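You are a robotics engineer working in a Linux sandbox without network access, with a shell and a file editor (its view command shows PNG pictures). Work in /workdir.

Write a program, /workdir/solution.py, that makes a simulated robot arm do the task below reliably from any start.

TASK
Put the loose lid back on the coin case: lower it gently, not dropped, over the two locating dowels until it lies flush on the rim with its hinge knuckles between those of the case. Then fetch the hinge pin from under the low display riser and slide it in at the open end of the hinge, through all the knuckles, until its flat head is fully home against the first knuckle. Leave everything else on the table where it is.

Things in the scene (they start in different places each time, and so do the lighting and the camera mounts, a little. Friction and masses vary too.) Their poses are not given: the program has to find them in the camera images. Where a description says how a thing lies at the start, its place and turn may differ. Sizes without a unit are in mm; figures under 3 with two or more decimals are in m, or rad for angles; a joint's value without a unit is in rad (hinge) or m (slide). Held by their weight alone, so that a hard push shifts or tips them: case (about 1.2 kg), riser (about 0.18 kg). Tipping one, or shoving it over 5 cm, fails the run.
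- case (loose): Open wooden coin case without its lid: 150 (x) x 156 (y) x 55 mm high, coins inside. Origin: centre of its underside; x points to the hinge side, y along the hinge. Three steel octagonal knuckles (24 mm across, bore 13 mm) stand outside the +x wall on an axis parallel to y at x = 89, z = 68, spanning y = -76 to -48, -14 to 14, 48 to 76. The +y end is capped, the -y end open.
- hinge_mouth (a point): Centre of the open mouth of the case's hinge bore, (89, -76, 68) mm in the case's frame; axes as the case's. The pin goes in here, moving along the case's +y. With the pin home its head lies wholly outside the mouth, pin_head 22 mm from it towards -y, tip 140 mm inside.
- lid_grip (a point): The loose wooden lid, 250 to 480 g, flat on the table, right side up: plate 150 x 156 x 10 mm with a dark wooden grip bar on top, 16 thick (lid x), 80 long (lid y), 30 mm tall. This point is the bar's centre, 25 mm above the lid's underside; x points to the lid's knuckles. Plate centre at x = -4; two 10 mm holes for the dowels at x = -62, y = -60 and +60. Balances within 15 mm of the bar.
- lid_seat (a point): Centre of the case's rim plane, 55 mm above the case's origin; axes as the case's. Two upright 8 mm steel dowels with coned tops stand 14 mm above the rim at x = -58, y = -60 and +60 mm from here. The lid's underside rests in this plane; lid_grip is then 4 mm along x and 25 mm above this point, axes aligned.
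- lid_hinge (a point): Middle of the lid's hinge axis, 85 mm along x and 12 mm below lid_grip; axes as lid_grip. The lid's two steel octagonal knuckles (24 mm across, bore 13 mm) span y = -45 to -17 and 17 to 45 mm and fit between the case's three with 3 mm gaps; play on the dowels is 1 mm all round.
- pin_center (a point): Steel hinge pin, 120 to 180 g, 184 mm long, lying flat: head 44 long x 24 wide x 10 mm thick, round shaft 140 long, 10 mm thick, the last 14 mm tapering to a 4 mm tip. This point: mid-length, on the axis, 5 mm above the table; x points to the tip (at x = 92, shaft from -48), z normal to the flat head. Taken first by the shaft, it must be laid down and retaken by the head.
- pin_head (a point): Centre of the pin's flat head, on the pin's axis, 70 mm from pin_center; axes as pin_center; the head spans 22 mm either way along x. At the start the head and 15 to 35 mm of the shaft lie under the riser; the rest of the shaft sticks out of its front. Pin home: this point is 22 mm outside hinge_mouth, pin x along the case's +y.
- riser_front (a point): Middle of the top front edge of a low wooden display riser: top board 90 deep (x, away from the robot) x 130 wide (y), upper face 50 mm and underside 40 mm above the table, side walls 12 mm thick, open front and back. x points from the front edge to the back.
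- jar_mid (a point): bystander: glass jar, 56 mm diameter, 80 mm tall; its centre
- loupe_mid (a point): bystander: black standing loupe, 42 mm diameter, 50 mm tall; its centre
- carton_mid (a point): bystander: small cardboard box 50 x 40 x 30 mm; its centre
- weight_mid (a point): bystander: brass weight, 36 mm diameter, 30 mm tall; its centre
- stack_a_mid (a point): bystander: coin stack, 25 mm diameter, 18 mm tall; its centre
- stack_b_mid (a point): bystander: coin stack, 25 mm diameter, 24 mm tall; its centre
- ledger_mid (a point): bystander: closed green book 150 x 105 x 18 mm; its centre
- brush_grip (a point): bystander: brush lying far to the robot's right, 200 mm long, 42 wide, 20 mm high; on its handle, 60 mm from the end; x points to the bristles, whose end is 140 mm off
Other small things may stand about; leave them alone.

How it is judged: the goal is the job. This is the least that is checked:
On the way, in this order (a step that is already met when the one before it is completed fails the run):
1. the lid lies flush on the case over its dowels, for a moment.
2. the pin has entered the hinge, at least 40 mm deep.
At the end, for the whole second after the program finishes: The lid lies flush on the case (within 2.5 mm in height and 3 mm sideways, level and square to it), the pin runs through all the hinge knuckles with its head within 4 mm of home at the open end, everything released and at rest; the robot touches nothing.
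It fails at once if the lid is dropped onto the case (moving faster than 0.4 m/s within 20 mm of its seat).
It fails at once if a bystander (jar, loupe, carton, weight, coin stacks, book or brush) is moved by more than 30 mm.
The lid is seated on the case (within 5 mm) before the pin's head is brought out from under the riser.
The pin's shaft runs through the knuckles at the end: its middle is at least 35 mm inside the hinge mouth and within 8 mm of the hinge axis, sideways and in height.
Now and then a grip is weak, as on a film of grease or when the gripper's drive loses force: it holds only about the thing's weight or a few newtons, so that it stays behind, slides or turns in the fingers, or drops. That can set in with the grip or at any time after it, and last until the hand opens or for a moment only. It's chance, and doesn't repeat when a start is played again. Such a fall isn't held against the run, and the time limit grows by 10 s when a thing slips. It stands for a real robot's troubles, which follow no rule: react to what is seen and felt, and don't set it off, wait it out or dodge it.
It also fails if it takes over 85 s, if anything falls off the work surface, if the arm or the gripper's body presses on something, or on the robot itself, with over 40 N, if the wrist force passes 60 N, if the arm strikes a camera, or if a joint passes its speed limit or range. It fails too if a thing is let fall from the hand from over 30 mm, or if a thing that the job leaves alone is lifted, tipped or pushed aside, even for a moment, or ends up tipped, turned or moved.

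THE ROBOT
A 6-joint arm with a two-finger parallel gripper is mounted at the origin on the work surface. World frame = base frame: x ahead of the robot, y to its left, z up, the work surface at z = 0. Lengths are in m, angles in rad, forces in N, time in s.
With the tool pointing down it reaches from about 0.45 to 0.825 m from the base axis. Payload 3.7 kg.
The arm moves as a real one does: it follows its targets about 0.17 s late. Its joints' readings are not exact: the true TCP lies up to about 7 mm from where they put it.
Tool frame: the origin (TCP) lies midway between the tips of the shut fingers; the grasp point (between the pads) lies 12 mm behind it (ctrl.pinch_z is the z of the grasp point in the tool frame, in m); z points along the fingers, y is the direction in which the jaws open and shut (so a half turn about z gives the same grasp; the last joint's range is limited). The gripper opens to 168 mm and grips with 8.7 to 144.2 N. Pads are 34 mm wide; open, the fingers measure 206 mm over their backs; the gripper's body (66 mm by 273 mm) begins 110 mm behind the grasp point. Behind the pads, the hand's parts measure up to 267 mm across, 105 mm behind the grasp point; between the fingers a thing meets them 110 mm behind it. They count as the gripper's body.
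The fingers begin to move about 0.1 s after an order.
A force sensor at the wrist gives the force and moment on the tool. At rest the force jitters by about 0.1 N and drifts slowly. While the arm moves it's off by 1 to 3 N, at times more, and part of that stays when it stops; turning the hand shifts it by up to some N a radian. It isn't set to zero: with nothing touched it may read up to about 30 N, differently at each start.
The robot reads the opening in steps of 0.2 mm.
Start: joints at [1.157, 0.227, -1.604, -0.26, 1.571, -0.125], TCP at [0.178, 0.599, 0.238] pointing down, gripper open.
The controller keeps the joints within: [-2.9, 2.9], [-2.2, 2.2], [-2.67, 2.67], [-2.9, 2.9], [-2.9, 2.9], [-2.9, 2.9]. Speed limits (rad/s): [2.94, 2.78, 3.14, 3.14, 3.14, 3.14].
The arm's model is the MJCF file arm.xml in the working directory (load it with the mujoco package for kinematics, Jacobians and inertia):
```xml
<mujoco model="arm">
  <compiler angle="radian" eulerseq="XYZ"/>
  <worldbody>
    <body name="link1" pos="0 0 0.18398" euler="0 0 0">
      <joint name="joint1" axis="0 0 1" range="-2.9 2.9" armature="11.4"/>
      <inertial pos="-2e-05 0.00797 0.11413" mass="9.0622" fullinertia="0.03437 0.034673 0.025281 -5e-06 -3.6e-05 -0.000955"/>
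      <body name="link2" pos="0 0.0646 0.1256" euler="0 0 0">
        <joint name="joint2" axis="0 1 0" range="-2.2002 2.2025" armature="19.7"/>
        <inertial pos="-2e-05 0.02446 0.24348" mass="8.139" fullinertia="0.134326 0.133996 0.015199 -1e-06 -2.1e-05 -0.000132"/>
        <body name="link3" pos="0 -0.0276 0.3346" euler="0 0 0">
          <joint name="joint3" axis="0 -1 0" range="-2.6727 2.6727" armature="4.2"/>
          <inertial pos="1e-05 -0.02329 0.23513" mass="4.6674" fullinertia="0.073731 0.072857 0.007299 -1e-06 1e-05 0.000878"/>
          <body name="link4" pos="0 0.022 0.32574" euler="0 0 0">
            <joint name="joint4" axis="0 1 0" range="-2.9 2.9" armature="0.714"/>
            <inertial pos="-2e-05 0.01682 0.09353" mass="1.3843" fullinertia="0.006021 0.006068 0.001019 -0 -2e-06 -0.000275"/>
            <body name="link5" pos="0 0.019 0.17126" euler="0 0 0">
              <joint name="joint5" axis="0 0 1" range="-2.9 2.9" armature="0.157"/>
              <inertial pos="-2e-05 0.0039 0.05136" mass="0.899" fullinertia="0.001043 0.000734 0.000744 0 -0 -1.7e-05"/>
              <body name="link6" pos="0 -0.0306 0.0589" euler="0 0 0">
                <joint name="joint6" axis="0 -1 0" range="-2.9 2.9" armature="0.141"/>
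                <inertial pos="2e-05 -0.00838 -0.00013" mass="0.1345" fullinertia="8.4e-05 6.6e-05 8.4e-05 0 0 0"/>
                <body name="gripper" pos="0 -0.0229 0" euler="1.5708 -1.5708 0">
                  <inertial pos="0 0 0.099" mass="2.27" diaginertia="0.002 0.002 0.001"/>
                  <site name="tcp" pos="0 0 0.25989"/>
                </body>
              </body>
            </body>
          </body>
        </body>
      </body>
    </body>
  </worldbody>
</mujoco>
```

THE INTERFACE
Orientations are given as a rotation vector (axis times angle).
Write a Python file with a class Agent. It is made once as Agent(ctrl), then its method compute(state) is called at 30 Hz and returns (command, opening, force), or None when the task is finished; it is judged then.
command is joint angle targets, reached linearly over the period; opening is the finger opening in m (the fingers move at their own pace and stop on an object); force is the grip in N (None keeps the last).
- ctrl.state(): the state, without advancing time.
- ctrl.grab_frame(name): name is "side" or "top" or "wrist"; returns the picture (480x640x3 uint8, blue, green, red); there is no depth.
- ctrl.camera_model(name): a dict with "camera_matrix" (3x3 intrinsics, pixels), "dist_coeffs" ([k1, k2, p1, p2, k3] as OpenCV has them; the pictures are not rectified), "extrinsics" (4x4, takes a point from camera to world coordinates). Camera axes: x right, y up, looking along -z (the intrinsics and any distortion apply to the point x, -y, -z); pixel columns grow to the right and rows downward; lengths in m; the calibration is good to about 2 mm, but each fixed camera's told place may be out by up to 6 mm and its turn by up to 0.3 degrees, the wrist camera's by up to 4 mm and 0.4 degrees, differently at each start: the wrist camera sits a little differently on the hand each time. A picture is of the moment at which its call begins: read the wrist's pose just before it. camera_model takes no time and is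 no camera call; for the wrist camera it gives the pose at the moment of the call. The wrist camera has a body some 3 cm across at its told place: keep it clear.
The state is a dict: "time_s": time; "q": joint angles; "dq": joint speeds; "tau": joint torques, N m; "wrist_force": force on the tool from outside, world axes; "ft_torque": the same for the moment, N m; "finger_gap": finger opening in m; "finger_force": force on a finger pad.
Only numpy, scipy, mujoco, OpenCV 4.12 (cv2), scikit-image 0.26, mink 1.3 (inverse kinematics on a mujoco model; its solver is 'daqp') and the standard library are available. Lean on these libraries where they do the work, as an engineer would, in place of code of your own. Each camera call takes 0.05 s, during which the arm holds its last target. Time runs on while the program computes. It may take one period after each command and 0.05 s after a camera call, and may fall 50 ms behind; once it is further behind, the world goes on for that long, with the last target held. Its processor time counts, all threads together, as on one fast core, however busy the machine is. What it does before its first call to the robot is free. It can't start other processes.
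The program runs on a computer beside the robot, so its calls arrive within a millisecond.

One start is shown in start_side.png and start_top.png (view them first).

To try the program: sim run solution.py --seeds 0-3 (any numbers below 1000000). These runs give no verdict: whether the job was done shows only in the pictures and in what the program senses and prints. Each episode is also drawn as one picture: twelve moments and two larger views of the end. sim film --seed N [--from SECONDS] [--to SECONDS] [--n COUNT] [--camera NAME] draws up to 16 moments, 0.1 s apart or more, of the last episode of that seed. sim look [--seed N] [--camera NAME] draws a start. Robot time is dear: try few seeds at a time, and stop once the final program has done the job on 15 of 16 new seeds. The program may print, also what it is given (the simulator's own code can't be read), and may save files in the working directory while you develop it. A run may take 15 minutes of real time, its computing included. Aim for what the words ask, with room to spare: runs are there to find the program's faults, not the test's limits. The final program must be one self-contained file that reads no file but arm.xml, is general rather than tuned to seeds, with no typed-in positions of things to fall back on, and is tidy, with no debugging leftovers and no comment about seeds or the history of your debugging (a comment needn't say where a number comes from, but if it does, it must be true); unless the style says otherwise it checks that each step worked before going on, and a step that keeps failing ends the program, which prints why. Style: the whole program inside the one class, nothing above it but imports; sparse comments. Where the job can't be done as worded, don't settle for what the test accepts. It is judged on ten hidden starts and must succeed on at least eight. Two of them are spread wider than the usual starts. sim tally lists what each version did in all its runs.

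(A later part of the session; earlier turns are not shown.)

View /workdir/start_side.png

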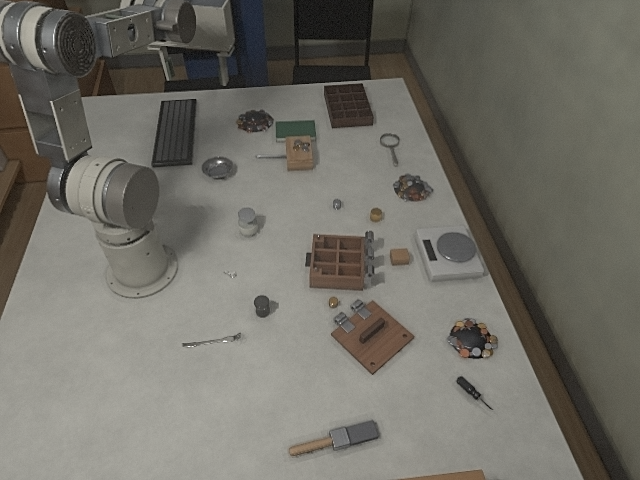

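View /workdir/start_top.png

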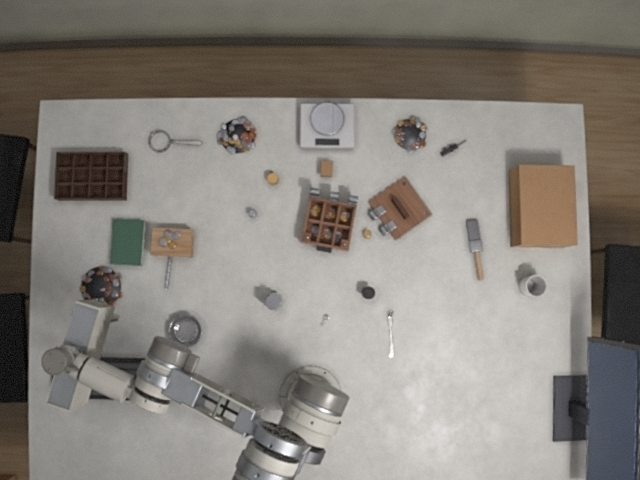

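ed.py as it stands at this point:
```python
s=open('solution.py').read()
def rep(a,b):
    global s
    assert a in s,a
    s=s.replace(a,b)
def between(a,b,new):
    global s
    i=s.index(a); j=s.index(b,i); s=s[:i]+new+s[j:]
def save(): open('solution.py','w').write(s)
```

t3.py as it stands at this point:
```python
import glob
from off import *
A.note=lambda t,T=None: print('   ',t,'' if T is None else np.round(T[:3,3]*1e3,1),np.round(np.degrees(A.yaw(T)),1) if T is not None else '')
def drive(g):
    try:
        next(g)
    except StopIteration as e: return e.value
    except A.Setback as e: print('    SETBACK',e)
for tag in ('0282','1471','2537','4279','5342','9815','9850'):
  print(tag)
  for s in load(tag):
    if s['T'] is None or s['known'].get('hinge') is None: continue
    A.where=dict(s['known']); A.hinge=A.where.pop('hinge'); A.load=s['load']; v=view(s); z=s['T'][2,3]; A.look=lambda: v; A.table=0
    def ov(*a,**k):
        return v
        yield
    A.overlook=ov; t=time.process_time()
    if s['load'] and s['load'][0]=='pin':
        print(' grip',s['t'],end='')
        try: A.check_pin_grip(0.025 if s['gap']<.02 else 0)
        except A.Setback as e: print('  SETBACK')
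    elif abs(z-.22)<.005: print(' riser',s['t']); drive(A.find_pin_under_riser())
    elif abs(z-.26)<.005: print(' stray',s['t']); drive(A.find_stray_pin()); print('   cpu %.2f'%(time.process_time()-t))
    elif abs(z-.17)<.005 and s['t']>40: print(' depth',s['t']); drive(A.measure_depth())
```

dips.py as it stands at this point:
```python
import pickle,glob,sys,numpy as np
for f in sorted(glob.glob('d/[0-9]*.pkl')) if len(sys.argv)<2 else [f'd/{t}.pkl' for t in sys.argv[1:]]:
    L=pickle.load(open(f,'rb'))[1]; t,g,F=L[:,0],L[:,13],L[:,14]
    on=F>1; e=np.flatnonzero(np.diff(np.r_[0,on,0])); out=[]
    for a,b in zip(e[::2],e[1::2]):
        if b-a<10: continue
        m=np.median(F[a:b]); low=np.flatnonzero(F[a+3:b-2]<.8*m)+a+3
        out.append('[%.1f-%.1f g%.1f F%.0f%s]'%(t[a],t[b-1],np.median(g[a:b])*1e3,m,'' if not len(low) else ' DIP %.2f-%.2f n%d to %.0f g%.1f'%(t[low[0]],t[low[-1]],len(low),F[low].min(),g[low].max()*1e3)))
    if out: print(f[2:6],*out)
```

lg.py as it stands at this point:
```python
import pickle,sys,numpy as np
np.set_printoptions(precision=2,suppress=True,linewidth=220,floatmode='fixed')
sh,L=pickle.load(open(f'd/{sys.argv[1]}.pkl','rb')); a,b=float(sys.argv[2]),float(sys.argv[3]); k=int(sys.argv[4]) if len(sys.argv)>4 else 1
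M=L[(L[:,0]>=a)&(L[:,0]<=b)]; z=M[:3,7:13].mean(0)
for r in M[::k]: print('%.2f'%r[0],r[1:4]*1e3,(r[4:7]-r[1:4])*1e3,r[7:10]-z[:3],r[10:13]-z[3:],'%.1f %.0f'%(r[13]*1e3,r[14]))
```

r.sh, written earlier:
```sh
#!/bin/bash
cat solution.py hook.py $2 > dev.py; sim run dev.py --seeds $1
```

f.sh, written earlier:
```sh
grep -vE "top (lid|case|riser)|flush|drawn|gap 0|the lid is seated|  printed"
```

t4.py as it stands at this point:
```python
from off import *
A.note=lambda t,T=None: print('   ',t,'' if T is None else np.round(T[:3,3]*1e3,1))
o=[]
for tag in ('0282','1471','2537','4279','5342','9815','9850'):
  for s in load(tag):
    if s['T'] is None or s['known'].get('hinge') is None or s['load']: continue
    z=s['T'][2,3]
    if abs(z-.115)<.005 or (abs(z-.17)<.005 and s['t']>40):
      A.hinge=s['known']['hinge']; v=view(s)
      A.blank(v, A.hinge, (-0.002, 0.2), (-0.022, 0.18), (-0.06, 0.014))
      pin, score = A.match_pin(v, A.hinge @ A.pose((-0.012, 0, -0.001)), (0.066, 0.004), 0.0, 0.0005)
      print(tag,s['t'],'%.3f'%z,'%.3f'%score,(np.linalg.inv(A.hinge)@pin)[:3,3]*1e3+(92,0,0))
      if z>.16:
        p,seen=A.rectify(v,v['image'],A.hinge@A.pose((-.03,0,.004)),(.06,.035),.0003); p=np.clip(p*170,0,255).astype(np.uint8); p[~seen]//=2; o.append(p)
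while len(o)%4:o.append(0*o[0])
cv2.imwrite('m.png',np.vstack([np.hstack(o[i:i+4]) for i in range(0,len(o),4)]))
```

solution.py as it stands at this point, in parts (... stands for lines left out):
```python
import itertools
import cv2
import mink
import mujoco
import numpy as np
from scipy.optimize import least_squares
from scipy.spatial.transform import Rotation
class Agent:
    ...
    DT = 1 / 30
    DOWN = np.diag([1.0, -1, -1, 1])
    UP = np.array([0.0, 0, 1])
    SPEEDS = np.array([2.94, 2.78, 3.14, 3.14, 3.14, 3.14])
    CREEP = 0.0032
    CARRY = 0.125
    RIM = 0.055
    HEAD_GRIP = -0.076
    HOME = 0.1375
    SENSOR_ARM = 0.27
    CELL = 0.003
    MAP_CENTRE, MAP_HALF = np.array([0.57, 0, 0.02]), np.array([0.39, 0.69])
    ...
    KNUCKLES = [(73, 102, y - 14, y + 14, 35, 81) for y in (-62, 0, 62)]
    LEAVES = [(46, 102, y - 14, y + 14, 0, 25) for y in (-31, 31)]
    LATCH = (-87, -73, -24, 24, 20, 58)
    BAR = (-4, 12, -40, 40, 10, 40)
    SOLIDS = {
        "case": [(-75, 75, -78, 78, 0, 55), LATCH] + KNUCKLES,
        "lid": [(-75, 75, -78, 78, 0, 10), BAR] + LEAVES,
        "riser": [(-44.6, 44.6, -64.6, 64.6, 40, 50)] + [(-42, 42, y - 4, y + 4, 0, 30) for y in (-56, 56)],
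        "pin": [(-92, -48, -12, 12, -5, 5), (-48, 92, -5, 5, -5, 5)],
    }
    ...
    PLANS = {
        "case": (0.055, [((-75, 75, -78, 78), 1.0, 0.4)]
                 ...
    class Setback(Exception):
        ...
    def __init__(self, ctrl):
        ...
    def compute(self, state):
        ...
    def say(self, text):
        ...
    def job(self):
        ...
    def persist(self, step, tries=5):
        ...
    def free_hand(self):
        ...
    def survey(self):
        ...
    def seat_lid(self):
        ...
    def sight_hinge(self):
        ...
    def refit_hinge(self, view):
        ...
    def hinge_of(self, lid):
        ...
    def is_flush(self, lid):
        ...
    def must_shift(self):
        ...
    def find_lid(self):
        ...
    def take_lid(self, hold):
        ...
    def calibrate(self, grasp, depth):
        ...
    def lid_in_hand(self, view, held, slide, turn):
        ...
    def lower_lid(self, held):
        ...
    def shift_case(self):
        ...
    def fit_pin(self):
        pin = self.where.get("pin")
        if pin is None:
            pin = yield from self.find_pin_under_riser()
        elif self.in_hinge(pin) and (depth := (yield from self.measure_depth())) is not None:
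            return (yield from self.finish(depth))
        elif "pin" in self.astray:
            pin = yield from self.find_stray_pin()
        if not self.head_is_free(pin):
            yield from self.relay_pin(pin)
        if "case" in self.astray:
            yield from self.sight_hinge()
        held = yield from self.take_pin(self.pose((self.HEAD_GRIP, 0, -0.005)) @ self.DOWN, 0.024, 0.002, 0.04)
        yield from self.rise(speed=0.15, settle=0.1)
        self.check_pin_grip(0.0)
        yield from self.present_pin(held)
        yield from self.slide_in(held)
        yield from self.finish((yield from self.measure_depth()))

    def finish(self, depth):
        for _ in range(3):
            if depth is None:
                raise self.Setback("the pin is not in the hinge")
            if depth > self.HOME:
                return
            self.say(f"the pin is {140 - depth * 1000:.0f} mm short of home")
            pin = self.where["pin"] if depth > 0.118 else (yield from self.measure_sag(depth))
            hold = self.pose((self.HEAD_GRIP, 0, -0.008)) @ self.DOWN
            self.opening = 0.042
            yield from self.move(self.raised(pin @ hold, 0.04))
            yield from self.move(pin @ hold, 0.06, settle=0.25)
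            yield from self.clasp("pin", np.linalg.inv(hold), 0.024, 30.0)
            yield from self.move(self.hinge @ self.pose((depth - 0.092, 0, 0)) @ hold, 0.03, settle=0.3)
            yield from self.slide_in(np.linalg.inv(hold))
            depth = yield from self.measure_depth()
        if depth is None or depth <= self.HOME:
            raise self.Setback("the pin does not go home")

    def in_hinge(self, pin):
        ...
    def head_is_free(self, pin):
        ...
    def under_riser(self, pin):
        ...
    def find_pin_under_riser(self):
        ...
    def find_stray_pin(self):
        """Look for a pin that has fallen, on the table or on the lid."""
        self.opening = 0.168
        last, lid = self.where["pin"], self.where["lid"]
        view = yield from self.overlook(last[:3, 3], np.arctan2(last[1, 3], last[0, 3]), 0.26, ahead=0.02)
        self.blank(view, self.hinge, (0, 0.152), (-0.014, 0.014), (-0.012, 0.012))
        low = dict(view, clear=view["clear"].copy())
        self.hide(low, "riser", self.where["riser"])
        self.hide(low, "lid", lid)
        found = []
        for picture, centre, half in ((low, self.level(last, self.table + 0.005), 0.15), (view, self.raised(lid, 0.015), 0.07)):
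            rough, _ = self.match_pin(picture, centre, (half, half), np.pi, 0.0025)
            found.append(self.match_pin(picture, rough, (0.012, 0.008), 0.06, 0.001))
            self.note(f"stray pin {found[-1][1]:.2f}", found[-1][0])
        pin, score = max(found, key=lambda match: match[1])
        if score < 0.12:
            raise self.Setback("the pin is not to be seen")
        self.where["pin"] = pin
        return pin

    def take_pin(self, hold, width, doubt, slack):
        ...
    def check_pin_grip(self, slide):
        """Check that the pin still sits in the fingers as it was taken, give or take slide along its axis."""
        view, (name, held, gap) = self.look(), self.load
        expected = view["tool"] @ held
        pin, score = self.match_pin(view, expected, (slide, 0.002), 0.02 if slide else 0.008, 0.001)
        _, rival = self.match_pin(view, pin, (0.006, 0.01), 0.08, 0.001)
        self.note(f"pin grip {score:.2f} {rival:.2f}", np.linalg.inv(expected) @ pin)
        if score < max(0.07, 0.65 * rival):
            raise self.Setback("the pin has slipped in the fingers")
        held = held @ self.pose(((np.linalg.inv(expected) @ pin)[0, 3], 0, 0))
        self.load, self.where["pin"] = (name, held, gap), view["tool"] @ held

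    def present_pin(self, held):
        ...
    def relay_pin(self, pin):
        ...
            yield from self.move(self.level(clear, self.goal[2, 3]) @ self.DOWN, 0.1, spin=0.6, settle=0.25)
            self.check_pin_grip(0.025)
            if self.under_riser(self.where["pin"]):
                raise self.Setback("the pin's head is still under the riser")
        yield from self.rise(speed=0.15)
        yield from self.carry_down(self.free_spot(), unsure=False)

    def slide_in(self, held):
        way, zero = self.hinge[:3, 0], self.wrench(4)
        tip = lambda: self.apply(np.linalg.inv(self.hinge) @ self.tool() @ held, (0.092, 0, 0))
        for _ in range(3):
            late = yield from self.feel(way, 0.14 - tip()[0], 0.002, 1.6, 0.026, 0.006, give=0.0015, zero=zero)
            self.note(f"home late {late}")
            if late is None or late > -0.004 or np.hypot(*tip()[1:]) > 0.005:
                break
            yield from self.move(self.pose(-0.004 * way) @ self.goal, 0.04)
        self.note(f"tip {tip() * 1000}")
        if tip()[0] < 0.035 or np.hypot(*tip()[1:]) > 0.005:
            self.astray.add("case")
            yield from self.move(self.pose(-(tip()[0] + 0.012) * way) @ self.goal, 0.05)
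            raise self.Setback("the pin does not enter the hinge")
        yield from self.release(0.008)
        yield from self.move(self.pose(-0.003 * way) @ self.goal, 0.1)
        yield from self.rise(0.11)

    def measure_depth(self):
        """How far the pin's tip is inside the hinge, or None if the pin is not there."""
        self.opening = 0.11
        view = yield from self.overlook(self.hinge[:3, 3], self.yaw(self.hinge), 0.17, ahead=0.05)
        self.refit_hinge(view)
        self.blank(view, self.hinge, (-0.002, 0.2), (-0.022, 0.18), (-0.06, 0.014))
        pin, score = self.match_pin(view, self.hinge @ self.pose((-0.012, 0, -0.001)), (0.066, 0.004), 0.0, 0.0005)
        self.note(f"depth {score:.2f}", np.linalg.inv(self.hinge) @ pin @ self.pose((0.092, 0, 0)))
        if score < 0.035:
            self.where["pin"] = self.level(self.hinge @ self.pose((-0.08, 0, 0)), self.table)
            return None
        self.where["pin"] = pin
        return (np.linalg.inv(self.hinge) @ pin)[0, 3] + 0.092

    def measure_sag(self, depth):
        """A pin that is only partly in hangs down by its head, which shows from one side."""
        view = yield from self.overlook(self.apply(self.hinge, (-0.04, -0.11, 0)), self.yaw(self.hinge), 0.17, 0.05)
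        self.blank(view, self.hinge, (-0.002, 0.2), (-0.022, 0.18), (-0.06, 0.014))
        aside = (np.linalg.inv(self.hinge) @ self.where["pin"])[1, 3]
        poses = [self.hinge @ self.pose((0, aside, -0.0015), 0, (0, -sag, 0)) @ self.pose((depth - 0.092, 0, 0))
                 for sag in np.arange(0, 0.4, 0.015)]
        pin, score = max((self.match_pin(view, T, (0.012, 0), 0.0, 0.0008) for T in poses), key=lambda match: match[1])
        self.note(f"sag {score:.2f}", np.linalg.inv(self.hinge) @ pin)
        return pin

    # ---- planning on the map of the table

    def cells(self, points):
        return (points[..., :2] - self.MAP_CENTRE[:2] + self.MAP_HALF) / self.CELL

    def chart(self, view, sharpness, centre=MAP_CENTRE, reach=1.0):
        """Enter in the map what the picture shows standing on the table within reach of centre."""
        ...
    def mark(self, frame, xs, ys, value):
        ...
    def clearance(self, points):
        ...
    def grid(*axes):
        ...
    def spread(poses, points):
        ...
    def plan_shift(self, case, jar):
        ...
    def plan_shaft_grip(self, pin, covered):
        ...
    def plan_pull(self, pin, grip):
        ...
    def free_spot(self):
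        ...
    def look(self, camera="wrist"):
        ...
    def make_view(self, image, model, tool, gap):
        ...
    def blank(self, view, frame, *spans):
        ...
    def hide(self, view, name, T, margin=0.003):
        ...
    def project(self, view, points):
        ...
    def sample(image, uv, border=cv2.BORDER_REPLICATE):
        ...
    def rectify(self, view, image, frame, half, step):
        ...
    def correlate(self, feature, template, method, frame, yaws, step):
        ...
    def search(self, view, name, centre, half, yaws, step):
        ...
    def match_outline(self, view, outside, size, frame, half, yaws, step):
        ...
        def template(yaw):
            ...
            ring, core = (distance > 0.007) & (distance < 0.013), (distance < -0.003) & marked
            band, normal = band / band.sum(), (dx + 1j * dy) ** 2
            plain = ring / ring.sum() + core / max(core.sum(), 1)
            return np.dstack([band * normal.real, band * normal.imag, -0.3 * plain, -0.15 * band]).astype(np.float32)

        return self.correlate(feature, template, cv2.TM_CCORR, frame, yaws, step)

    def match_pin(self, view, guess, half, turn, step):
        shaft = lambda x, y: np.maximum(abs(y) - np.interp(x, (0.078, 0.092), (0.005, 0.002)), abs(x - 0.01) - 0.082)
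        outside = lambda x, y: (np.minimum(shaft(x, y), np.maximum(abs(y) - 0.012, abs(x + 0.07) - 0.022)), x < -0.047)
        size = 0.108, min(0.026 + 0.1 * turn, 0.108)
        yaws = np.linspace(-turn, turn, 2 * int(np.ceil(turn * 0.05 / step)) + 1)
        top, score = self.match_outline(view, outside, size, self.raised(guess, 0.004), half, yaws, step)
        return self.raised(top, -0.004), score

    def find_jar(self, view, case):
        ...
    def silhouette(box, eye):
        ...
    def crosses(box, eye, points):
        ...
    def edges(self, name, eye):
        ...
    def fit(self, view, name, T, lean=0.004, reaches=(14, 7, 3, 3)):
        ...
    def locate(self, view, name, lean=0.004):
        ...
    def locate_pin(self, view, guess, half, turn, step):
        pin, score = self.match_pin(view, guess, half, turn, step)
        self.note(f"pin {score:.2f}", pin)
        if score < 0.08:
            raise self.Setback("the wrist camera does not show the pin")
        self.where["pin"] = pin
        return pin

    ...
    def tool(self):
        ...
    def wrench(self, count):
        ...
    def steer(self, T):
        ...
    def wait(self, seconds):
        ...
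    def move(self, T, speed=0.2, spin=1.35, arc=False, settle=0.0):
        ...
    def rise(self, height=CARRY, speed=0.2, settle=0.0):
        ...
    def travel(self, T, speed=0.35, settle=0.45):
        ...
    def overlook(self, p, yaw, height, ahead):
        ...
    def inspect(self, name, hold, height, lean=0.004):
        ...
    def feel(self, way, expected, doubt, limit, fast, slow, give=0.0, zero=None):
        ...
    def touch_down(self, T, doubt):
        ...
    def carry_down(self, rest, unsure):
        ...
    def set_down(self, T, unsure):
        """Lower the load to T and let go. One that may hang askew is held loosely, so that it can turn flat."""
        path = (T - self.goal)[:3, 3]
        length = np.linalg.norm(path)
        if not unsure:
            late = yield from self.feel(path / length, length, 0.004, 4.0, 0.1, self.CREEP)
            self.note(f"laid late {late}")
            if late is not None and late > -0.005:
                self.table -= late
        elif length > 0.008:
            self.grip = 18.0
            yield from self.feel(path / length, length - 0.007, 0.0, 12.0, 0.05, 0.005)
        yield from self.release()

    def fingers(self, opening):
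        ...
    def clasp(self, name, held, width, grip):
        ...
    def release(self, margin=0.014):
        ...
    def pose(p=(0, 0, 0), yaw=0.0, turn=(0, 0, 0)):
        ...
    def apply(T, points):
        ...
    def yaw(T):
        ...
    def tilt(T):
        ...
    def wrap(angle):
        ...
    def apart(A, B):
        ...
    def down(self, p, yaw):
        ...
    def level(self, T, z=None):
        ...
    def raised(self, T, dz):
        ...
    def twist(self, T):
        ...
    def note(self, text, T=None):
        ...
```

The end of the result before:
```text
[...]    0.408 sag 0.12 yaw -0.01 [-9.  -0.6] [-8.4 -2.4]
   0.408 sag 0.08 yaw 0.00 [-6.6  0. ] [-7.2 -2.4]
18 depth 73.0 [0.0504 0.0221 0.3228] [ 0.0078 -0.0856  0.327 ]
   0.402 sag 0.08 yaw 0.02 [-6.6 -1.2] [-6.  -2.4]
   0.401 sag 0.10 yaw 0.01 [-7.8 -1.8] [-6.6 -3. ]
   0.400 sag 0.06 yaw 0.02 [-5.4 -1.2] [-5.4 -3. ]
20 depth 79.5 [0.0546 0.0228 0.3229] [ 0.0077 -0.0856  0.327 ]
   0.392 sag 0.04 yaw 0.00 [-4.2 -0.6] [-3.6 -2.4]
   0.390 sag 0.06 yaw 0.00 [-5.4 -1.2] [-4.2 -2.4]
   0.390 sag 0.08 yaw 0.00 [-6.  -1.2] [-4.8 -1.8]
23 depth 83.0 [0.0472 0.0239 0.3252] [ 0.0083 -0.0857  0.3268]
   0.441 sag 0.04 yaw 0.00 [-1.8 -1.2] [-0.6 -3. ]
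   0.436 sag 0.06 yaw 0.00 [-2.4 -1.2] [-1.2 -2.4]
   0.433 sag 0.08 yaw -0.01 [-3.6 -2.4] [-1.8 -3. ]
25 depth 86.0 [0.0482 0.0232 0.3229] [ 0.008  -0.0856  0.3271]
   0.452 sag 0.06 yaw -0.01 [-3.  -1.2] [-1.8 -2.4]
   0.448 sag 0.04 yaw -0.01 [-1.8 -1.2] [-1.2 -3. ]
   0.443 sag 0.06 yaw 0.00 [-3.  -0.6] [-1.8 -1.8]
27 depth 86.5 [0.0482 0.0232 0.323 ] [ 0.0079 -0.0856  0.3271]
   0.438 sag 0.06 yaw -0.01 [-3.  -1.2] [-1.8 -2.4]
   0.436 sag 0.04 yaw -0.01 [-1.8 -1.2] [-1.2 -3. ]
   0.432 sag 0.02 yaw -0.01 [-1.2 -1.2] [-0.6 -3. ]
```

```bash
cd /workdir && cat > e5.py <<'EOF'
from ed import *
between('''    def measure_sag(self, depth):''','''    # ---- planning on the map''','')
between('''        pin, score = self.match_pin(view, self.hinge @ self.pose((-0.012, 0, -0.001))''','''    # ---- planning on the map''',
'''        depth, sag, half = 0.08, 0.0, 0.066
        for _ in range(3):
            axis = self.hinge @ self.pose((0, 0, -0.001), 0, (0, -sag, 0))
            pin, score = self.match_pin(view, axis @ self.pose((depth - 0.092, 0, 0)), (half, 0.004), 0.0, 0.0005)
            depth, half = (np.linalg.inv(axis) @ pin)[0, 3] + 0.092, 0.012
            self.note(f"depth {score:.2f} {sag:.2f}", np.linalg.inv(axis) @ pin @ self.pose((0.092, 0, 0)))
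            if depth > 0.125:
                break
            # A pin that is only partly in hangs down by its head as far as the bores let it.
            sag = np.interp(depth, (0.062, 0.072, 0.115, 0.125), (0.12, 0.055, 0.04, 0))
        if score < 0.035:
            self.where["pin"] = self.level(self.hinge @ self.pose((-0.08, 0, 0)), self.table)
            return None
        self.where["pin"] = pin
        return depth

''')
between('''            pin = self.where["pin"] if depth > 0.118''','''            depth = yield from self.measure_depth()
        if depth is None or''','''            hold = self.pose((self.HEAD_GRIP, 0, -0.008)) @ self.DOWN
            self.opening = 0.042
            yield from self.move(self.raised(self.where["pin"] @ hold, 0.04))
            yield from self.move(self.where["pin"] @ hold, 0.06, settle=0.4)
            zero = self.wrench(4) - (0, 0, 0.8, 0, 0, 0)
            yield from self.clasp("pin", np.linalg.inv(hold), 0.024, 14.0)
            aside = (np.linalg.inv(self.hinge) @ self.where["pin"])[1, 3]
            yield from self.move(self.hinge @ self.pose((depth - 0.094, aside / 2, 0)) @ hold, 0.02, 0.2, settle=0.3)
            yield from self.slide_in(np.linalg.inv(hold), zero)
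''')
rep('''    def slide_in(self, held):
        way, zero = self.hinge[:3, 0], self.wrench(4)''','''    def slide_in(self, held, zero):
        way = self.hinge[:3, 0]''')
rep("yield from self.slide_in(held)","yield from self.slide_in(held, self.wrench(4))")
rep('''            if late is not None and late > -0.005:
                self.table -= late
''','''            if late is not None and late < -0.005:
                return (yield from self.set_down(T, unsure=True))
            self.table -= late or 0
''')
# the plain-core test only serves to tell a lying pin from its shadow
rep('''    def match_pin(self, view, guess, half, turn, step):
''','''    def match_pin(self, view, guess, half, turn, step, lying=False):
        """A pin lying on a surface has a shadow of the same shape beside it, and is told from that by its head."""
''')
rep('''        outside = lambda x, y: (np.minimum(shaft(x, y), np.maximum(abs(y) - 0.012, abs(x + 0.07) - 0.022)), x < -0.047)
''','''        head = lambda x, y: np.maximum(abs(y) - 0.012, abs(x + 0.07) - 0.022)
        outside = lambda x, y: (np.minimum(shaft(x, y), head(x, y)), lying & (x < -0.047))
''')
rep("pin, score = self.match_pin(view, guess, half, turn, step)","pin, score = self.match_pin(view, guess, half, turn, step, lying=True)")
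rep("np.pi, 0.0025)","np.pi, 0.0025, lying=True)")
rep("(0.012, 0.008), 0.06, 0.001))","(0.012, 0.008), 0.06, 0.001, lying=True))")
save()
EOF
python e5.py; sed -i "s/for tag in ('0282'/for tag in ('6812','0282'/" t3.py; python t3.py | grep -E "grip|depth [01]\.|^[0-9]"; python t4.py
```

```text
6812
 grip 41.6333    pin grip 0.09 0.09 [ 1. -1.  0.] -0.0
 grip 53.6333    pin grip 0.15 0.15 [-2.  0.  0.] 0.0
 grip 65.1333    pin grip 0.35 0.36 [-0.  0.  0.] -0.5
 grip 65.8833    pin grip 0.29 0.30 [0. 0. 0.] -0.5
    depth 0.08 0.00 [139.   -0.5   0. ] -0.0
0282
 grip 33.7167    pin grip 0.17 0.17 [1. 0. 0.] -0.0
 grip 36.6    pin grip 0.29 0.29 [ 0.  0. -0.] -0.0
 grip 50.35    pin grip 0.28 0.30 [0. 1. 0.] 0.5
 grip 51.3667    pin grip 0.30 0.31 [ 0.  1. -0.] 0.5
    depth 0.09 0.00 [140.5   0.5   0. ] 0.0
1471
 grip 35.5    pin grip 0.22 0.22 [-1. -0.  0.] -0.0
 grip 38.45    pin grip 0.30 0.30 [-1.  0. -0.] 0.0
 grip 52.6667    pin grip 0.33 0.35 [-0.  0.  0.] 0.0
 grip 53.6833    pin grip 0.33 0.34 [-0.  0.  0.] -0.0
    depth 0.10 0.00 [140.5  -0.    0. ] 0.0
2537
 grip 28.8083    pin grip 0.21 0.21 [ 4. -0. -0.] 0.0
 grip 41.6083    pin grip 0.29 0.30 [0. 0. 0.] 0.0
    depth 0.12 0.00 [139.   1.   0.] -0.0
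4279
 grip 32.4    pin grip 0.20 0.20 [-5. -1.  0.] 1.1
 grip 34.7833    pin grip 0.21 0.21 [ 4. -2.  0.] 1.1
 grip 44.0167    pin grip 0.32 0.33 [0. 0. 0.] 0.0
 grip 45.3    pin grip 0.34 0.35 [ 0.  0. -0.] -0.0
    depth 0.27 0.00 [70.5  0.5  0. ] -0.0
    depth 0.27 0.06 [68.  0. -0.] -0.0
    depth 0.27 0.08 [64.  0. -0.] 0.0
    depth 0.20 0.00 [67.   1.5  0. ] -0.0
    depth 0.23 0.09 [65.5  2.5  0. ] 0.0
    depth 0.23 0.10 [65.  3. -0.] 0.0
    depth 0.24 0.00 [73.5 -1.5  0. ] -0.0
    depth 0.24 0.05 [68.5 -2.   0. ] 0.0
    depth 0.24 0.08 [67. -2.  0.] -0.0
    depth 0.18 0.00 [71. -0.  0.] 0.0
    depth 0.21 0.06 [69.5  1.  -0. ] -0.0
    depth 0.22 0.07 [66.5  1.5 -0. ] 0.0
    depth 0.25 0.00 [79.5 -0.5  0. ] -0.0
    depth 0.24 0.05 [75. -1. -0.] -0.0
    depth 0.24 0.05 [75. -1.  0.] 0.0
    depth 0.25 0.00 [77.   2.5  0. ] -0.0
    depth 0.24 0.05 [76.5  3.  -0. ] 0.0
    depth 0.24 0.05 [76.5  3.  -0. ] -0.0
    depth 0.24 0.00 [83.5 -1.5  0. ] -0.0
    depth 0.24 0.05 [81.  -1.5  0. ] -0.0
    depth 0.24 0.05 [81.  -1.5  0. ] 0.0
    depth 0.24 0.00 [83.  -1.5  0. ] 0.0
    depth 0.25 0.05 [81.  -1.5  0. ] 0.0
    depth 0.25 0.05 [81.  -1.5  0. ] -0.0
    depth 0.25 0.00 [83.  2.  0.] 0.0
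    depth 0.25 0.05 [81.   2.5 -0. ] -0.0
    depth 0.25 0.05 [81.   2.5  0. ] 0.0
    depth 0.23 0.00 [86.  -0.5  0. ] 0.0
    depth 0.24 0.05 [84. -1.  0.] 0.0
    depth 0.24 0.05 [84. -1.  0.] -0.0
    depth 0.26 0.00 [85.5  3.   0. ] -0.0
    depth 0.26 0.05 [83.5  3.5  0. ] 0.0
    depth 0.26 0.05 [83.5  3.5  0. ] -0.0
    depth 0.23 0.00 [86.5 -1.   0. ] -0.0
    depth 0.24 0.05 [84.5 -1.   0. ] 0.0
    depth 0.24 0.05 [84.5 -1.   0. ] 0.0
    depth 0.26 0.00 [85.5  3.   0. ] 0.0
    depth 0.26 0.05 [84.   3.5 -0. ] -0.0
    depth 0.26 0.05 [84.   3.5  0. ] 0.0
5342
 grip 29.9417    pin grip 0.18 0.18 [ 1. -1. -0.] -1.1
 grip 33.525    pin grip 0.24 0.24 [ 0.  0. -0.] -0.0
 grip 61.325    pin grip 0.31 0.33 [0. 1. 0.] 0.5
    depth 0.12 0.00 [140.    0.5   0. ] 0.0
9815
 grip 30.4167    pin grip 0.23 0.23 [ 4. -1.  0.] 0.0
 grip 42.5583    pin grip 0.16 0.16 [ 0. -0.  0.] -0.0
 grip 54.725    pin grip 0.31 0.32 [ 0. -0.  0.] 0.5
 grip 55.7417    pin grip 0.24 0.24 [ 0.  0. -0.] 0.5
    depth 0.11 0.00 [141.5   0.5   0. ] -0.0
9850
 grip 32.5583    pin grip 0.25 0.25 [-18.  -0.  -0.] 0.0
 grip 43.55    pin grip 0.12 0.12 [ 0. -2.  0.] -1.1
 grip 46.9    pin grip 0.15 0.15 [0. 1. 0.] 1.1
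 grip 58.8    pin grip 0.33 0.34 [-0.  1.  0.] -0.5
 grip 59.8167    pin grip 0.32 0.33 [0. 0. 0.] -0.0
    depth 0.12 0.00 [139.5   1.    0. ] 0.0
0282 60.6167 0.168 0.092 [141.5   0.5  -1. ]
1471 62.6333 0.168 0.100 [142.5  -0.5  -1. ]
2537 20.3667 0.118 -0.045 [144.5  -4.   -1. ]
2537 54.0583 0.168 0.122 [139.5   0.5  -1. ]
4279 23.6 0.118 -0.058 [146.  -3.  -1.]
4279 54.6167 0.168 0.264 [69.5  1.5 -1. ]
4279 55.6667 0.172 0.190 [68.5 -4.  -1. ]
4279 63.5167 0.168 0.262 [69.5  3.  -1. ]
4279 64.5667 0.172 0.157 [69.5 -4.  -1. ]
4279 72.2333 0.168 0.236 [71.5  2.5 -1. ]
4279 73.2833 0.172 0.240 [78.5 -3.  -1. ]
4279 80.9083 0.168 0.197 [78.  4. -1.]
4279 81.625 0.170 0.241 [83.  -1.5 -1. ]
4279 82.675 0.172 0.244 [84.  -3.5 -1. ]
4279 90.15 0.168 0.233 [85.  1. -1.]
4279 91.2 0.172 0.260 [86.5 -3.  -1. ]
4279 98.6083 0.168 0.231 [87.   0.5 -1. ]
4279 99.6583 0.172 0.256 [87. -3. -1.]
5342 20.7417 0.118 -0.050 [146.    0.5  -1. ]
5342 73.5083 0.168 0.120 [140.5   1.   -1. ]
9815 22.325 0.115 0.084 [14.  -3.5 -1. ]
9815 64.425 0.169 0.107 [141.5   0.5  -1. ]
9850 24.3833 0.118 -0.021 [143.   -0.5  -1. ]
9850 68.3333 0.168 0.118 [139.5   1.5  -1. ]
```

```bash
cd /workdir && sed -i 's/max(0.07, 0.65 \* rival)/max(0.05, 0.65 * rival)/' solution.py && sed -i "s/PLAN = {/PLAN = {'0282': ('lid', 4.6, 0.004, 8), /" x_slip.py && ./r.sh 1,38 x_slip.py | ./f.sh
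```

```text
seed 1: ran (78.31 s, 1.52 s of it while the program computed)
  peaks (forces smoothed over 0.04 s; joint_speed as a share of its limit): {'wrist_N': 20.86, 'joint_speed': 0.76}
    TAG 0282
      2.9 s     case 0.86  [571.4 105.9  -5.9] [-0.01  0.09  9.73]
      2.9 s     jar score 0.15  [ 120.5 -238.5   80. ] [0. 0. 0.]
      4.7 s     case 1.00  [576.6 106.   -4.8] [-0.15  0.28  9.71]
      7.1 s     lid 0.92  [ 476.8 -481.    -5. ] [ 0.38 -0.01 37.92]
     11.1 s     touch late -0.0011392352978425654
     11.6 s     mount  [ 0.   2.2 -0.4] [0.   0.   0.16]
     12.8 s     held 0.89  [-0.1  0.2 -0.5] [0.56 0.13 0.02]
     16.0 s     held 0.75  [ 0.   2.9 -7.3] [4.66 0.11 0.02]
     16.0 s     hover 1.00  [0.  0.3 0.6] [ 0.01 -0.01  0.05]
     16.2 s     MEDDLE  [569.3 160.6 126.5] [-179.99    0.    -80.46]
     16.7 s  trying again: the lid has slipped out of the fingers
     19.2 s     stray lid 0.54 False  [484.7 160.  -43.4] [  1.35   6.68 -86.05]
     19.2 s     stray lid 0.51 False  [535.5 140.5  70. ] [  8.27   7.61 -86.6 ]
     19.2 s     stray lid 0.87 True  [535.  139.6  58.8] [4.54 8.42 5.57]
     19.2 s     stray lid 0.87 True  [535.  139.6  58.8] [4.54 8.42 5.57]
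     21.4 s     lid 0.85  [537.8 137.9  58.7] [4.02 8.04 5.5 ]
     24.3 s     touch late -0.0012414885428181852
     25.6 s  trying again: the lid has slipped out of the fingers
     27.7 s     stray lid 0.54 False  [510.4 133.7  41.8] [ 26.24   4.36 -87.56]
     27.7 s     stray lid 0.48 True  [510.9 373.5  -1.6] [   3.06   -0.17 -159.94]
     27.7 s     stray lid 0.87 True  [533.3 130.3  58. ] [3.64 9.24 3.39]
     27.7 s     stray lid 0.87 True  [533.3 130.3  58. ] [3.63 9.23 3.39]
     29.8 s     lid 0.86  [536.2 129.4  58. ] [3.49 8.89 3.42]
     32.7 s     touch late -0.0013982607773870004
     34.1 s     held 0.86  [ 0.   0.1 -0.1] [ 0.23 -0.02  0.07]
     35.2 s     held 0.57  [ 0.2  0.1 -0.1] [0.38 0.14 0.03]
     35.2 s     hover 1.00  [ 0.9 -3.1  0.2] [ 0.   -0.   -0.11]
     38.8 s     seat late -0.0021275199972487432
     40.6 s     lid 0.91  [576.6 102.9  51.3] [-0.68 -0.32  9.55]
     41.7 s     lid 0.85  [577.8 104.6  52.2] [0.12 0.29 9.42]
     43.9 s     riser 1.00  [538.8 369.5  -4.8] [ 0.07  0.03 20.34]
     43.9 s     pin 0.19  [484.7 340.5   0.2] [   0.      0.   -170.44]
     45.1 s     pin 0.20  [484.5 342.1   0.2] [   0.      0.   -170.44]
     48.0 s     touch late -0.0014393885189525057
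     48.5 s     pull [-0.0891  0.      0.    ] cost 0.000
     50.3 s     pin grip 0.18 0.18  [ 2. -1.  0.] [-0.  0. -0.]
     51.1 s     spot [ 0.6    -0.115   1.7352] room 0.068
     53.1 s     pin grip 0.30 0.30  [-1. -1.  0.] [ 0.  0. -0.]
     56.8 s     laid late 0.0003053762992952791
     60.5 s     pin 0.31  [ 601.7 -118.2    1.4] [ 0.    0.   99.42]
     63.2 s     touch late -0.00011018697317788373
     64.8 s     pin grip 0.34 0.35  [0. 0. 0.] [-0.  0.  0.]
     65.6 s     pin grip 0.29 0.30  [-0.  0.  0.] [0. 0. 0.]
     67.3 s     lifting 0.019
     75.0 s     home late 0.00018571732125999274
     75.0 s     tip [140.2141  -0.0469   0.0004]
     77.0 s     lid 0.88  [577.2 104.3  52.3] [0.19 0.14 9.52]
     77.0 s     depth 0.10 0.00  [139.5  -0.    0. ] [0. 0. 0.]
     77.0 s  the pin is home
seed 38: ran (72.67 s, 0.63 s of it while the program computed)
  peaks (forces smoothed over 0.04 s; joint_speed as a share of its limit): {'wrist_N': 18.52, 'joint_speed': 0.78}
    TAG 4279
      3.1 s     case 1.00  [517.6   7.7  -4.7] [0.06 0.17 2.21]
      3.1 s     jar score 0.10  [ 153.5 -103.5   80. ] [0. 0. 0.]
      4.8 s     case 1.00  [522.6   7.   -3.9] [-0.01  0.15  2.2 ]
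      7.9 s     lid 0.92  [601.5 246.4  -3.6] [  -0.05   -0.23 -161.89]
     12.2 s     touch late 1.4188436771735147e-05
     12.8 s     mount  [ 0.  -1.4  0.3] [ 0.    0.   -0.17]
     14.0 s     held 0.91  [-0.2 -0.  -0.4] [-0.1  -1.03  0.06]
     17.1 s     held 0.70  [ 0.1 -0.1  0.2] [0.12 0.31 0.03]
     17.1 s     hover 1.00  [ 0.1  0.1 -0.1] [ 0.01  0.   -0.06]
     20.7 s     seat late -0.0016460001034110869
     22.5 s     lid 0.88  [521.4   7.   51. ] [-0.76  0.08  2.3 ]
     23.6 s     lid 0.80  [522.5   8.5  51.4] [0.17 0.19 2.32]
     25.7 s     riser 1.00  [ 556.5 -301.9   -4.1] [  0.14   0.01 -33.06]
     25.7 s     pin 0.15  [ 500.1 -263.8    0.9] [  0.     0.   146.94]
     26.9 s     pin 0.14  [ 498.4 -266.5    0.9] [  0.     0.   143.67]
     29.9 s     touch late -0.0008592121772529812
     30.4 s     pull [-0.0745 -0.07    0.5236] cost 0.150
     32.4 s     pin grip 0.24 0.24  [-4. -1. -0.] [-0.  0. -0.]
     33.3 s     spot [ 0.405  -0.34    1.6113] room 0.064
     34.5 s     pin grip 0.30 0.30  [ 0. -1.  0.] [0. 0. 0.]
     38.0 s     laid late -3.4674317922922526e-05
     41.6 s     pin 0.29  [ 407.  -345.     1.8] [ 0.    0.   92.31]
     44.5 s     touch late 9.690832604236643e-05
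     46.0 s     pin grip 0.34 0.36  [-0.  1.  0.] [0.   0.   0.46]
     47.4 s     pin grip 0.33 0.35  [0. 1. 0.] [0.   0.   0.46]
     49.1 s     lifting 1.792
     49.1 s  levelling the pin on the knuckle
     53.0 s     MEDDLE  [ 620.2 -205.    59.9] [180.    -0.    92.32]
     54.8 s  trying again: the pin has slipped out of the fingers
     56.7 s     lid 0.85  [521.9   8.   51.1] [ 0.15 -0.04  2.35]
     56.7 s     depth 0.15 0.00  [55.  3.  0.] [ 0.  0. -0.]
     56.7 s     depth 0.21 0.12  [44.5  3.  -0. ] [-0.  0. -0.]
     56.7 s     depth 0.21 0.12  [44.5  3.  -0. ] [-0.  0. -0.]
     56.7 s  the pin is 96 mm short of home
     59.2 s  trying again: the fingers closed to 0 mm on the pin, not 24
     60.8 s     lid 0.86  [522.    8.1  51.6] [ 0.22 -0.16  2.3 ]
     60.8 s     depth 0.16 0.00  [54.  3.  0.] [0. 0. 0.]
     60.8 s     depth 0.21 0.12  [44.5  3.  -0. ] [ 0.  0. -0.]
     60.8 s     depth 0.21 0.12  [44.5  3.  -0. ] [ 0.  0. -0.]
     60.8 s  the pin is 95 mm short of home
     63.3 s  trying again: the fingers closed to 0 mm on the pin, not 24
     64.8 s     lid 0.88  [521.9   8.   51.1] [ 0.13 -0.    2.38]
     64.8 s     depth 0.15 0.00  [54.   3.5  0. ] [0. 0. 0.]
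     64.8 s     depth 0.21 0.12  [44.5  3.   0. ] [-0.  0.  0.]
     64.8 s     depth 0.21 0.12  [44.5  3.  -0. ] [-0.  0.  0.]
     64.8 s  the pin is 96 mm short of home
     67.3 s  trying again: the fingers closed to 0 mm on the pin, not 24
     68.8 s     lid 0.88  [522.1   8.2  51.7] [ 0.23 -0.12  2.29]
     68.8 s     depth 0.16 0.00  [54.  3.  0.] [ 0.  0. -0.]
     68.8 s     depth 0.21 0.12  [44.  3.  0.] [-0.  0. -0.]
     68.8 s     depth 0.21 0.12  [44.  3.  0.] [-0.  0. -0.]
     68.8 s  the pin is 96 mm short of home
     71.4 s  giving up: the fingers closed to 0 mm on the pin, not 24
2 run
```

```bash
cd /workdir && python dips.py 0282 4279; python lg.py 0282 24.6 25.8 2; python lg.py 4279 47.6 51 2; sim film --seed 38 --from 57 --to 60 --n 4 --camera wrist; sim film --help | head -20
```

```text
0282 [11.5-16.3 g15.8 F40] [24.2-24.7 g40.0 F2 DIP 24.56-24.56 n1 to 2 g40.0] [24.8-25.5 g15.8 F70 DIP 25.38-25.48 n4 to 28 g15.8] [32.5-33.0 g40.0 F3 DIP 32.60-32.93 n2 to 2 g40.0] [33.1-38.9 g15.8 F70] [48.4-56.9 g8.7 F100] [63.7-75.1 g23.4 F100]
4279 [12.7-20.8 g15.8 F70] [30.4-38.1 g8.7 F100] [44.9-53.1 g23.2 F100 DIP 45.10-49.83 n21 to 15 g23.9]
24.62 [543.61 137.54  70.54] [-0.71  0.11 -1.29] [-1.71  0.00  1.90] [0.02 0.46 0.02] 34.7 3
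24.69 [543.61 137.54  70.54] [-0.77  0.10 -1.12] [ 0.90  0.06 -1.48] [-0.02 -0.27 -0.01] 25.7 1
24.76 [543.61 137.54  70.54] [-0.76  0.09 -1.03] [-1.88 -0.45 -3.74] [-0.37  0.21 -0.76] 15.8 56
24.82 [543.61 137.54  70.54] [-0.75  0.10 -0.96] [ 2.16  0.56 -4.81] [ 0.03 -0.71 -0.07] 15.8 70
24.94 [543.61 137.54  71.27] [-0.72  0.11 -1.57] [ 1.85  0.42 -6.37] [-0.01 -0.73 -0.05] 15.8 70
25.01 [543.61 137.54  75.36] [-0.69  0.10 -5.55] [ 2.11  0.12 -7.00] [-0.05 -0.76 -0.06] 15.8 70
25.07 [543.61 137.54  83.59] [ -0.84   0.09 -13.46] [ 2.16  0.28 -7.73] [-0.07 -0.82 -0.06] 15.8 70
25.14 [543.61 137.54  94.77] [ -1.40   0.05 -23.07] [ 2.27  0.30 -8.70] [-0.07 -0.82 -0.05] 15.8 70
25.21 [543.61 137.54 106.59] [ -1.90   0.01 -30.32] [ 1.33  0.19 -9.68] [-0.09 -0.79 -0.05] 15.8 70
25.27 [543.61 137.54 116.54] [ -1.71   0.03 -31.84] [ 2.03  0.44 -8.98] [-0.09 -0.79 -0.05] 15.8 70
25.34 [543.61 137.54 122.74] [ -0.87   0.09 -26.88] [ 1.17  0.20 -8.03] [-0.07 -0.78 -0.05] 15.8 70
25.41 [543.61 137.54 124.90] [  0.29   0.18 -17.25] [ 2.08  0.17 -5.35] [-0.01 -0.75 -0.05] 15.8 31
25.48 [543.61 137.54 125.00] [ 1.44  0.26 -7.36] [ 1.98  0.26 -4.26] [-0.01 -0.75 -0.07] 15.8 28
25.54 [543.61 137.54 125.00] [ 2.01  0.30 -1.14] [ 1.95 -0.11 -4.93] [-0.00 -0.76 -0.07] 15.8 28
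25.61 [543.61 137.54 125.00] [1.67 0.28 0.88] [ 1.93  0.44 -2.30] [ 0.00 -0.64 -0.05] 6.0 0
25.68 [543.61 137.54 125.00] [0.72 0.21 0.50] [ 1.85  0.17 -3.83] [ 0.02 -0.63 -0.06] 1.5 0
25.74 [543.61 137.54 125.00] [-0.04  0.15 -0.20] [ 1.63 -0.10 -4.01] [ 0.00 -0.62 -0.06] 2.5 0
47.60 [ 621.18 -228.96  119.44] [ -0.04 -13.24   5.45] [ 0.20  0.87 -0.25] [0.09 0.03 0.00] 23.2 100
47.67 [ 620.82 -219.99  115.47] [  0.49 -20.97   8.80] [-0.18 -0.88  0.25] [-0.09 -0.02 -0.01] 23.2 100
47.73 [ 620.51 -212.41  112.13] [  0.60 -23.99   9.86] [ 1.29 -0.36  0.16] [-0.08 -0.01 -0.01] 23.2 100
47.80 [ 620.34 -208.28  110.30] [  0.29 -20.33   8.09] [ 0.90  1.33 -1.60] [0.10 0.01 0.01] 23.2 100
47.87 [ 620.31 -207.49  109.95] [ -0.05 -12.26   4.74] [-0.57  1.62 -1.89] [ 0.29  0.01 -0.00] 23.2 100
47.93 [ 620.31 -207.49  109.95] [-0.16 -4.93  1.95] [-0.24  2.99 -1.62] [ 0.40  0.01 -0.01] 23.2 100
48.00 [ 620.31 -207.49  109.95] [-0.02 -0.83  0.57] [ 1.13  3.21 -1.29] [ 0.39 -0.01  0.02] 23.2 100
48.07 [ 620.31 -207.49  109.95] [0.21 0.34 0.26] [ 0.54  2.39 -1.19] [ 0.26 -0.00  0.02] 23.2 100
48.13 [ 620.31 -207.49  109.95] [0.35 0.29 0.30] [ 0.38  1.57 -1.01] [ 0.18 -0.01  0.01] 23.2 100
48.20 [ 620.31 -207.49  109.59] [0.36 0.21 0.65] [ 0.52  1.21 -0.92] [ 0.18 -0.01 -0.00] 23.2 100
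48.27 [ 620.31 -207.49  107.55] [0.27 0.08 2.62] [ 0.30  1.36 -0.99] [0.16 0.01 0.01] 23.2 100
48.33 [ 620.31 -207.49  103.34] [ 0.26 -0.10  6.80] [ 0.28  1.43 -1.07] [0.17 0.02 0.01] 23.2 100
48.40 [ 620.31 -207.49   97.46] [ 0.61 -0.38 12.50] [-0.18  1.41  0.12] [0.17 0.01 0.01] 23.2 100
48.47 [ 620.31 -207.49   90.95] [ 1.02 -0.60 17.18] [0.14 1.88 0.11] [ 0.18 -0.00  0.00] 23.2 100
48.53 [ 620.31 -207.49   85.07] [ 1.02 -0.61 18.66] [0.66 2.38 0.18] [ 0.17 -0.01  0.01] 23.2 100
48.60 [ 620.31 -207.49   80.86] [ 0.56 -0.38 16.34] [-0.08  1.77 -0.51] [0.18 0.00 0.01] 23.2 100
48.67 [ 620.31 -207.49   78.82] [-0.16 -0.05 11.14] [-0.88  1.15 -1.77] [0.17 0.01 0.01] 23.2 100
48.73 [ 620.31 -207.49   78.45] [-0.54  0.30  5.37] [-0.14  1.10  3.89] [0.79 0.06 0.01] 23.2 100
48.80 [ 620.31 -207.49   78.45] [-0.16  0.34  1.93] [-1.30 -0.09  8.73] [1.32 0.45 0.23] 23.2 100
48.87 [ 620.31 -207.49   78.45] [0.26 0.25 0.61] [-1.34  0.53  9.34] [1.57 0.62 0.32] 23.2 100
48.93 [ 620.31 -207.49   78.45] [0.54 0.26 0.33] [-2.26  1.40 10.38] [1.79 0.75 0.36] 23.2 100
49.00 [ 620.31 -207.49   78.45] [0.79 0.28 0.46] [-2.22  1.98 10.18] [1.92 0.75 0.36] 23.2 100
49.07 [ 620.31 -207.49   78.45] [0.89 0.27 0.52] [-2.05  1.79  9.94] [1.93 0.74 0.36] 23.2 100
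49.13 [ 620.31 -207.49   78.34] [0.91 0.28 0.64] [-2.07  1.93 10.10] [1.94 0.78 0.38] 23.2 100
49.20 [ 620.31 -207.49   77.82] [0.92 0.27 1.16] [-2.12  1.95  9.95] [1.96 0.78 0.39] 23.2 100
49.27 [ 620.31 -207.49   77.09] [0.96 0.27 1.91] [-2.17  1.90  9.97] [1.94 0.73 0.34] 23.2 100
49.33 [ 620.31 -207.49   76.57] [1.09 0.25 2.37] [-2.35  1.84 10.51] [2.02 0.75 0.36] 23.2 100
49.40 [ 620.31 -207.49   76.45] [1.16 0.23 2.11] [-2.50  2.22 10.72] [2.09 0.83 0.40] 23.2 100
49.47 [ 620.31 -207.49   76.45] [0.85 0.10 1.29] [1.03 1.37 0.66] [ 0.34 -0.07 -0.04] 23.9 15
49.53 [ 620.31 -207.49   76.45] [0.12 0.20 0.04] [0.39 1.33 0.86] [ 0.39 -0.05 -0.05] 23.9 15
49.60 [ 620.31 -207.49   76.45] [-0.16  0.26 -0.55] [0.37 1.67 0.84] [ 0.44 -0.09 -0.05] 23.9 15
49.67 [ 620.31 -207.49   76.45] [-0.11  0.24 -0.54] [0.78 2.10 1.24] [ 0.56 -0.07 -0.03] 23.9 15
49.73 [ 620.31 -207.49   76.45] [-0.13  0.20 -0.54] [0.60 2.25 1.32] [ 0.57 -0.03 -0.03] 23.9 15
49.80 [ 620.31 -207.49   76.45] [-0.17  0.11 -0.54] [0.42 1.85 1.01] [ 0.57 -0.04 -0.03] 23.9 15
49.87 [ 620.31 -207.49   76.45] [-0.20  0.04 -0.54] [0.40 2.01 0.98] [ 0.61 -0.03 -0.02] 23.2 100
49.93 [ 620.31 -207.49   76.45] [-0.20  0.03 -0.54] [0.24 1.94 0.95] [ 0.60 -0.03 -0.02] 23.2 100
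50.00 [ 620.31 -207.49   76.45] [-0.21  0.01 -0.54] [0.33 2.08 0.97] [ 0.60 -0.03 -0.02] 23.2 100
50.07 [ 620.31 -207.49   76.45] [-0.23 -0.02 -0.54] [0.28 2.23 1.02] [ 0.61 -0.04 -0.03] 23.2 100
50.13 [ 620.31 -207.49   76.45] [-0.23 -0.04 -0.52] [0.58 2.34 0.96] [ 0.62 -0.02 -0.02] 23.2 100
50.20 [ 620.31 -207.49   76.45] [-0.21 -0.09 -0.41] [0.43 2.07 1.17] [ 0.57  0.01 -0.01] 23.2 100
50.27 [ 620.33 -208.10   76.56] [-0.21  0.48 -0.40] [0.10 2.45 0.99] [0.55 0.02 0.02] 23.2 100
50.33 [ 620.47 -211.39   77.12] [-0.32  3.73 -0.87] [0.19 2.40 0.98] [0.52 0.03 0.02] 23.2 100
50.40 [ 620.72 -217.64   78.20] [-0.58  9.96 -1.93] [0.19 2.96 0.64] [0.62 0.02 0.01] 23.2 100
50.47 [ 621.04 -225.47   79.55] [-0.80 16.73 -2.83] [ 0.39  3.88 -0.34] [0.57 0.03 0.01] 23.2 100
50.53 [ 621.33 -232.75   80.80] [-0.68 20.34 -2.90] [ 1.20  3.56 -1.62] [0.38 0.00 0.02] 23.2 100
50.60 [ 621.53 -237.61   81.64] [-0.36 18.79 -2.35] [ 0.10  3.35 -0.61] [ 0.28 -0.01  0.01] 23.2 100
50.67 [ 621.60 -239.38   81.94] [-0.19 12.86 -1.52] [ 0.96  0.73 -1.04] [ 0.12 -0.02  0.01] 23.2 100
50.73 [ 621.61 -239.46   81.88] [-0.30  6.01 -0.81] [ 0.33  0.19 -1.23] [0.00 0.00 0.01] 23.2 100
50.80 [ 621.61 -239.46   80.43] [-0.55  1.51  0.85] [ 0.46  0.93 -1.18] [-0.01 -0.01  0.02] 23.2 100
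50.87 [ 621.61 -239.46   76.53] [-0.67 -0.32  4.76] [ 0.62  0.86 -1.14] [0.07 0.02 0.01] 23.2 100
50.93 [ 621.61 -239.46   70.95] [-0.63 -0.51  9.91] [-0.11  2.10 -1.44] [0.25 0.06 0.02] 23.2 100
51.00 [ 621.61 -239.46   65.37] [ 0.24 -0.95 14.52] [0.61 1.35 0.51] [ 0.16 -0.00  0.01] 23.2 100
picture: /workdir/pics/part_2_38.png
usage: sim film [-h] [--seed SEED] [--from START] [--to STOP] [--n N]
                [--camera CAMERA]

options:
  -h, --help       show this help message and exit
  --seed SEED
  --from START
  --to STOP
  --n N
  --camera CAMERA
```

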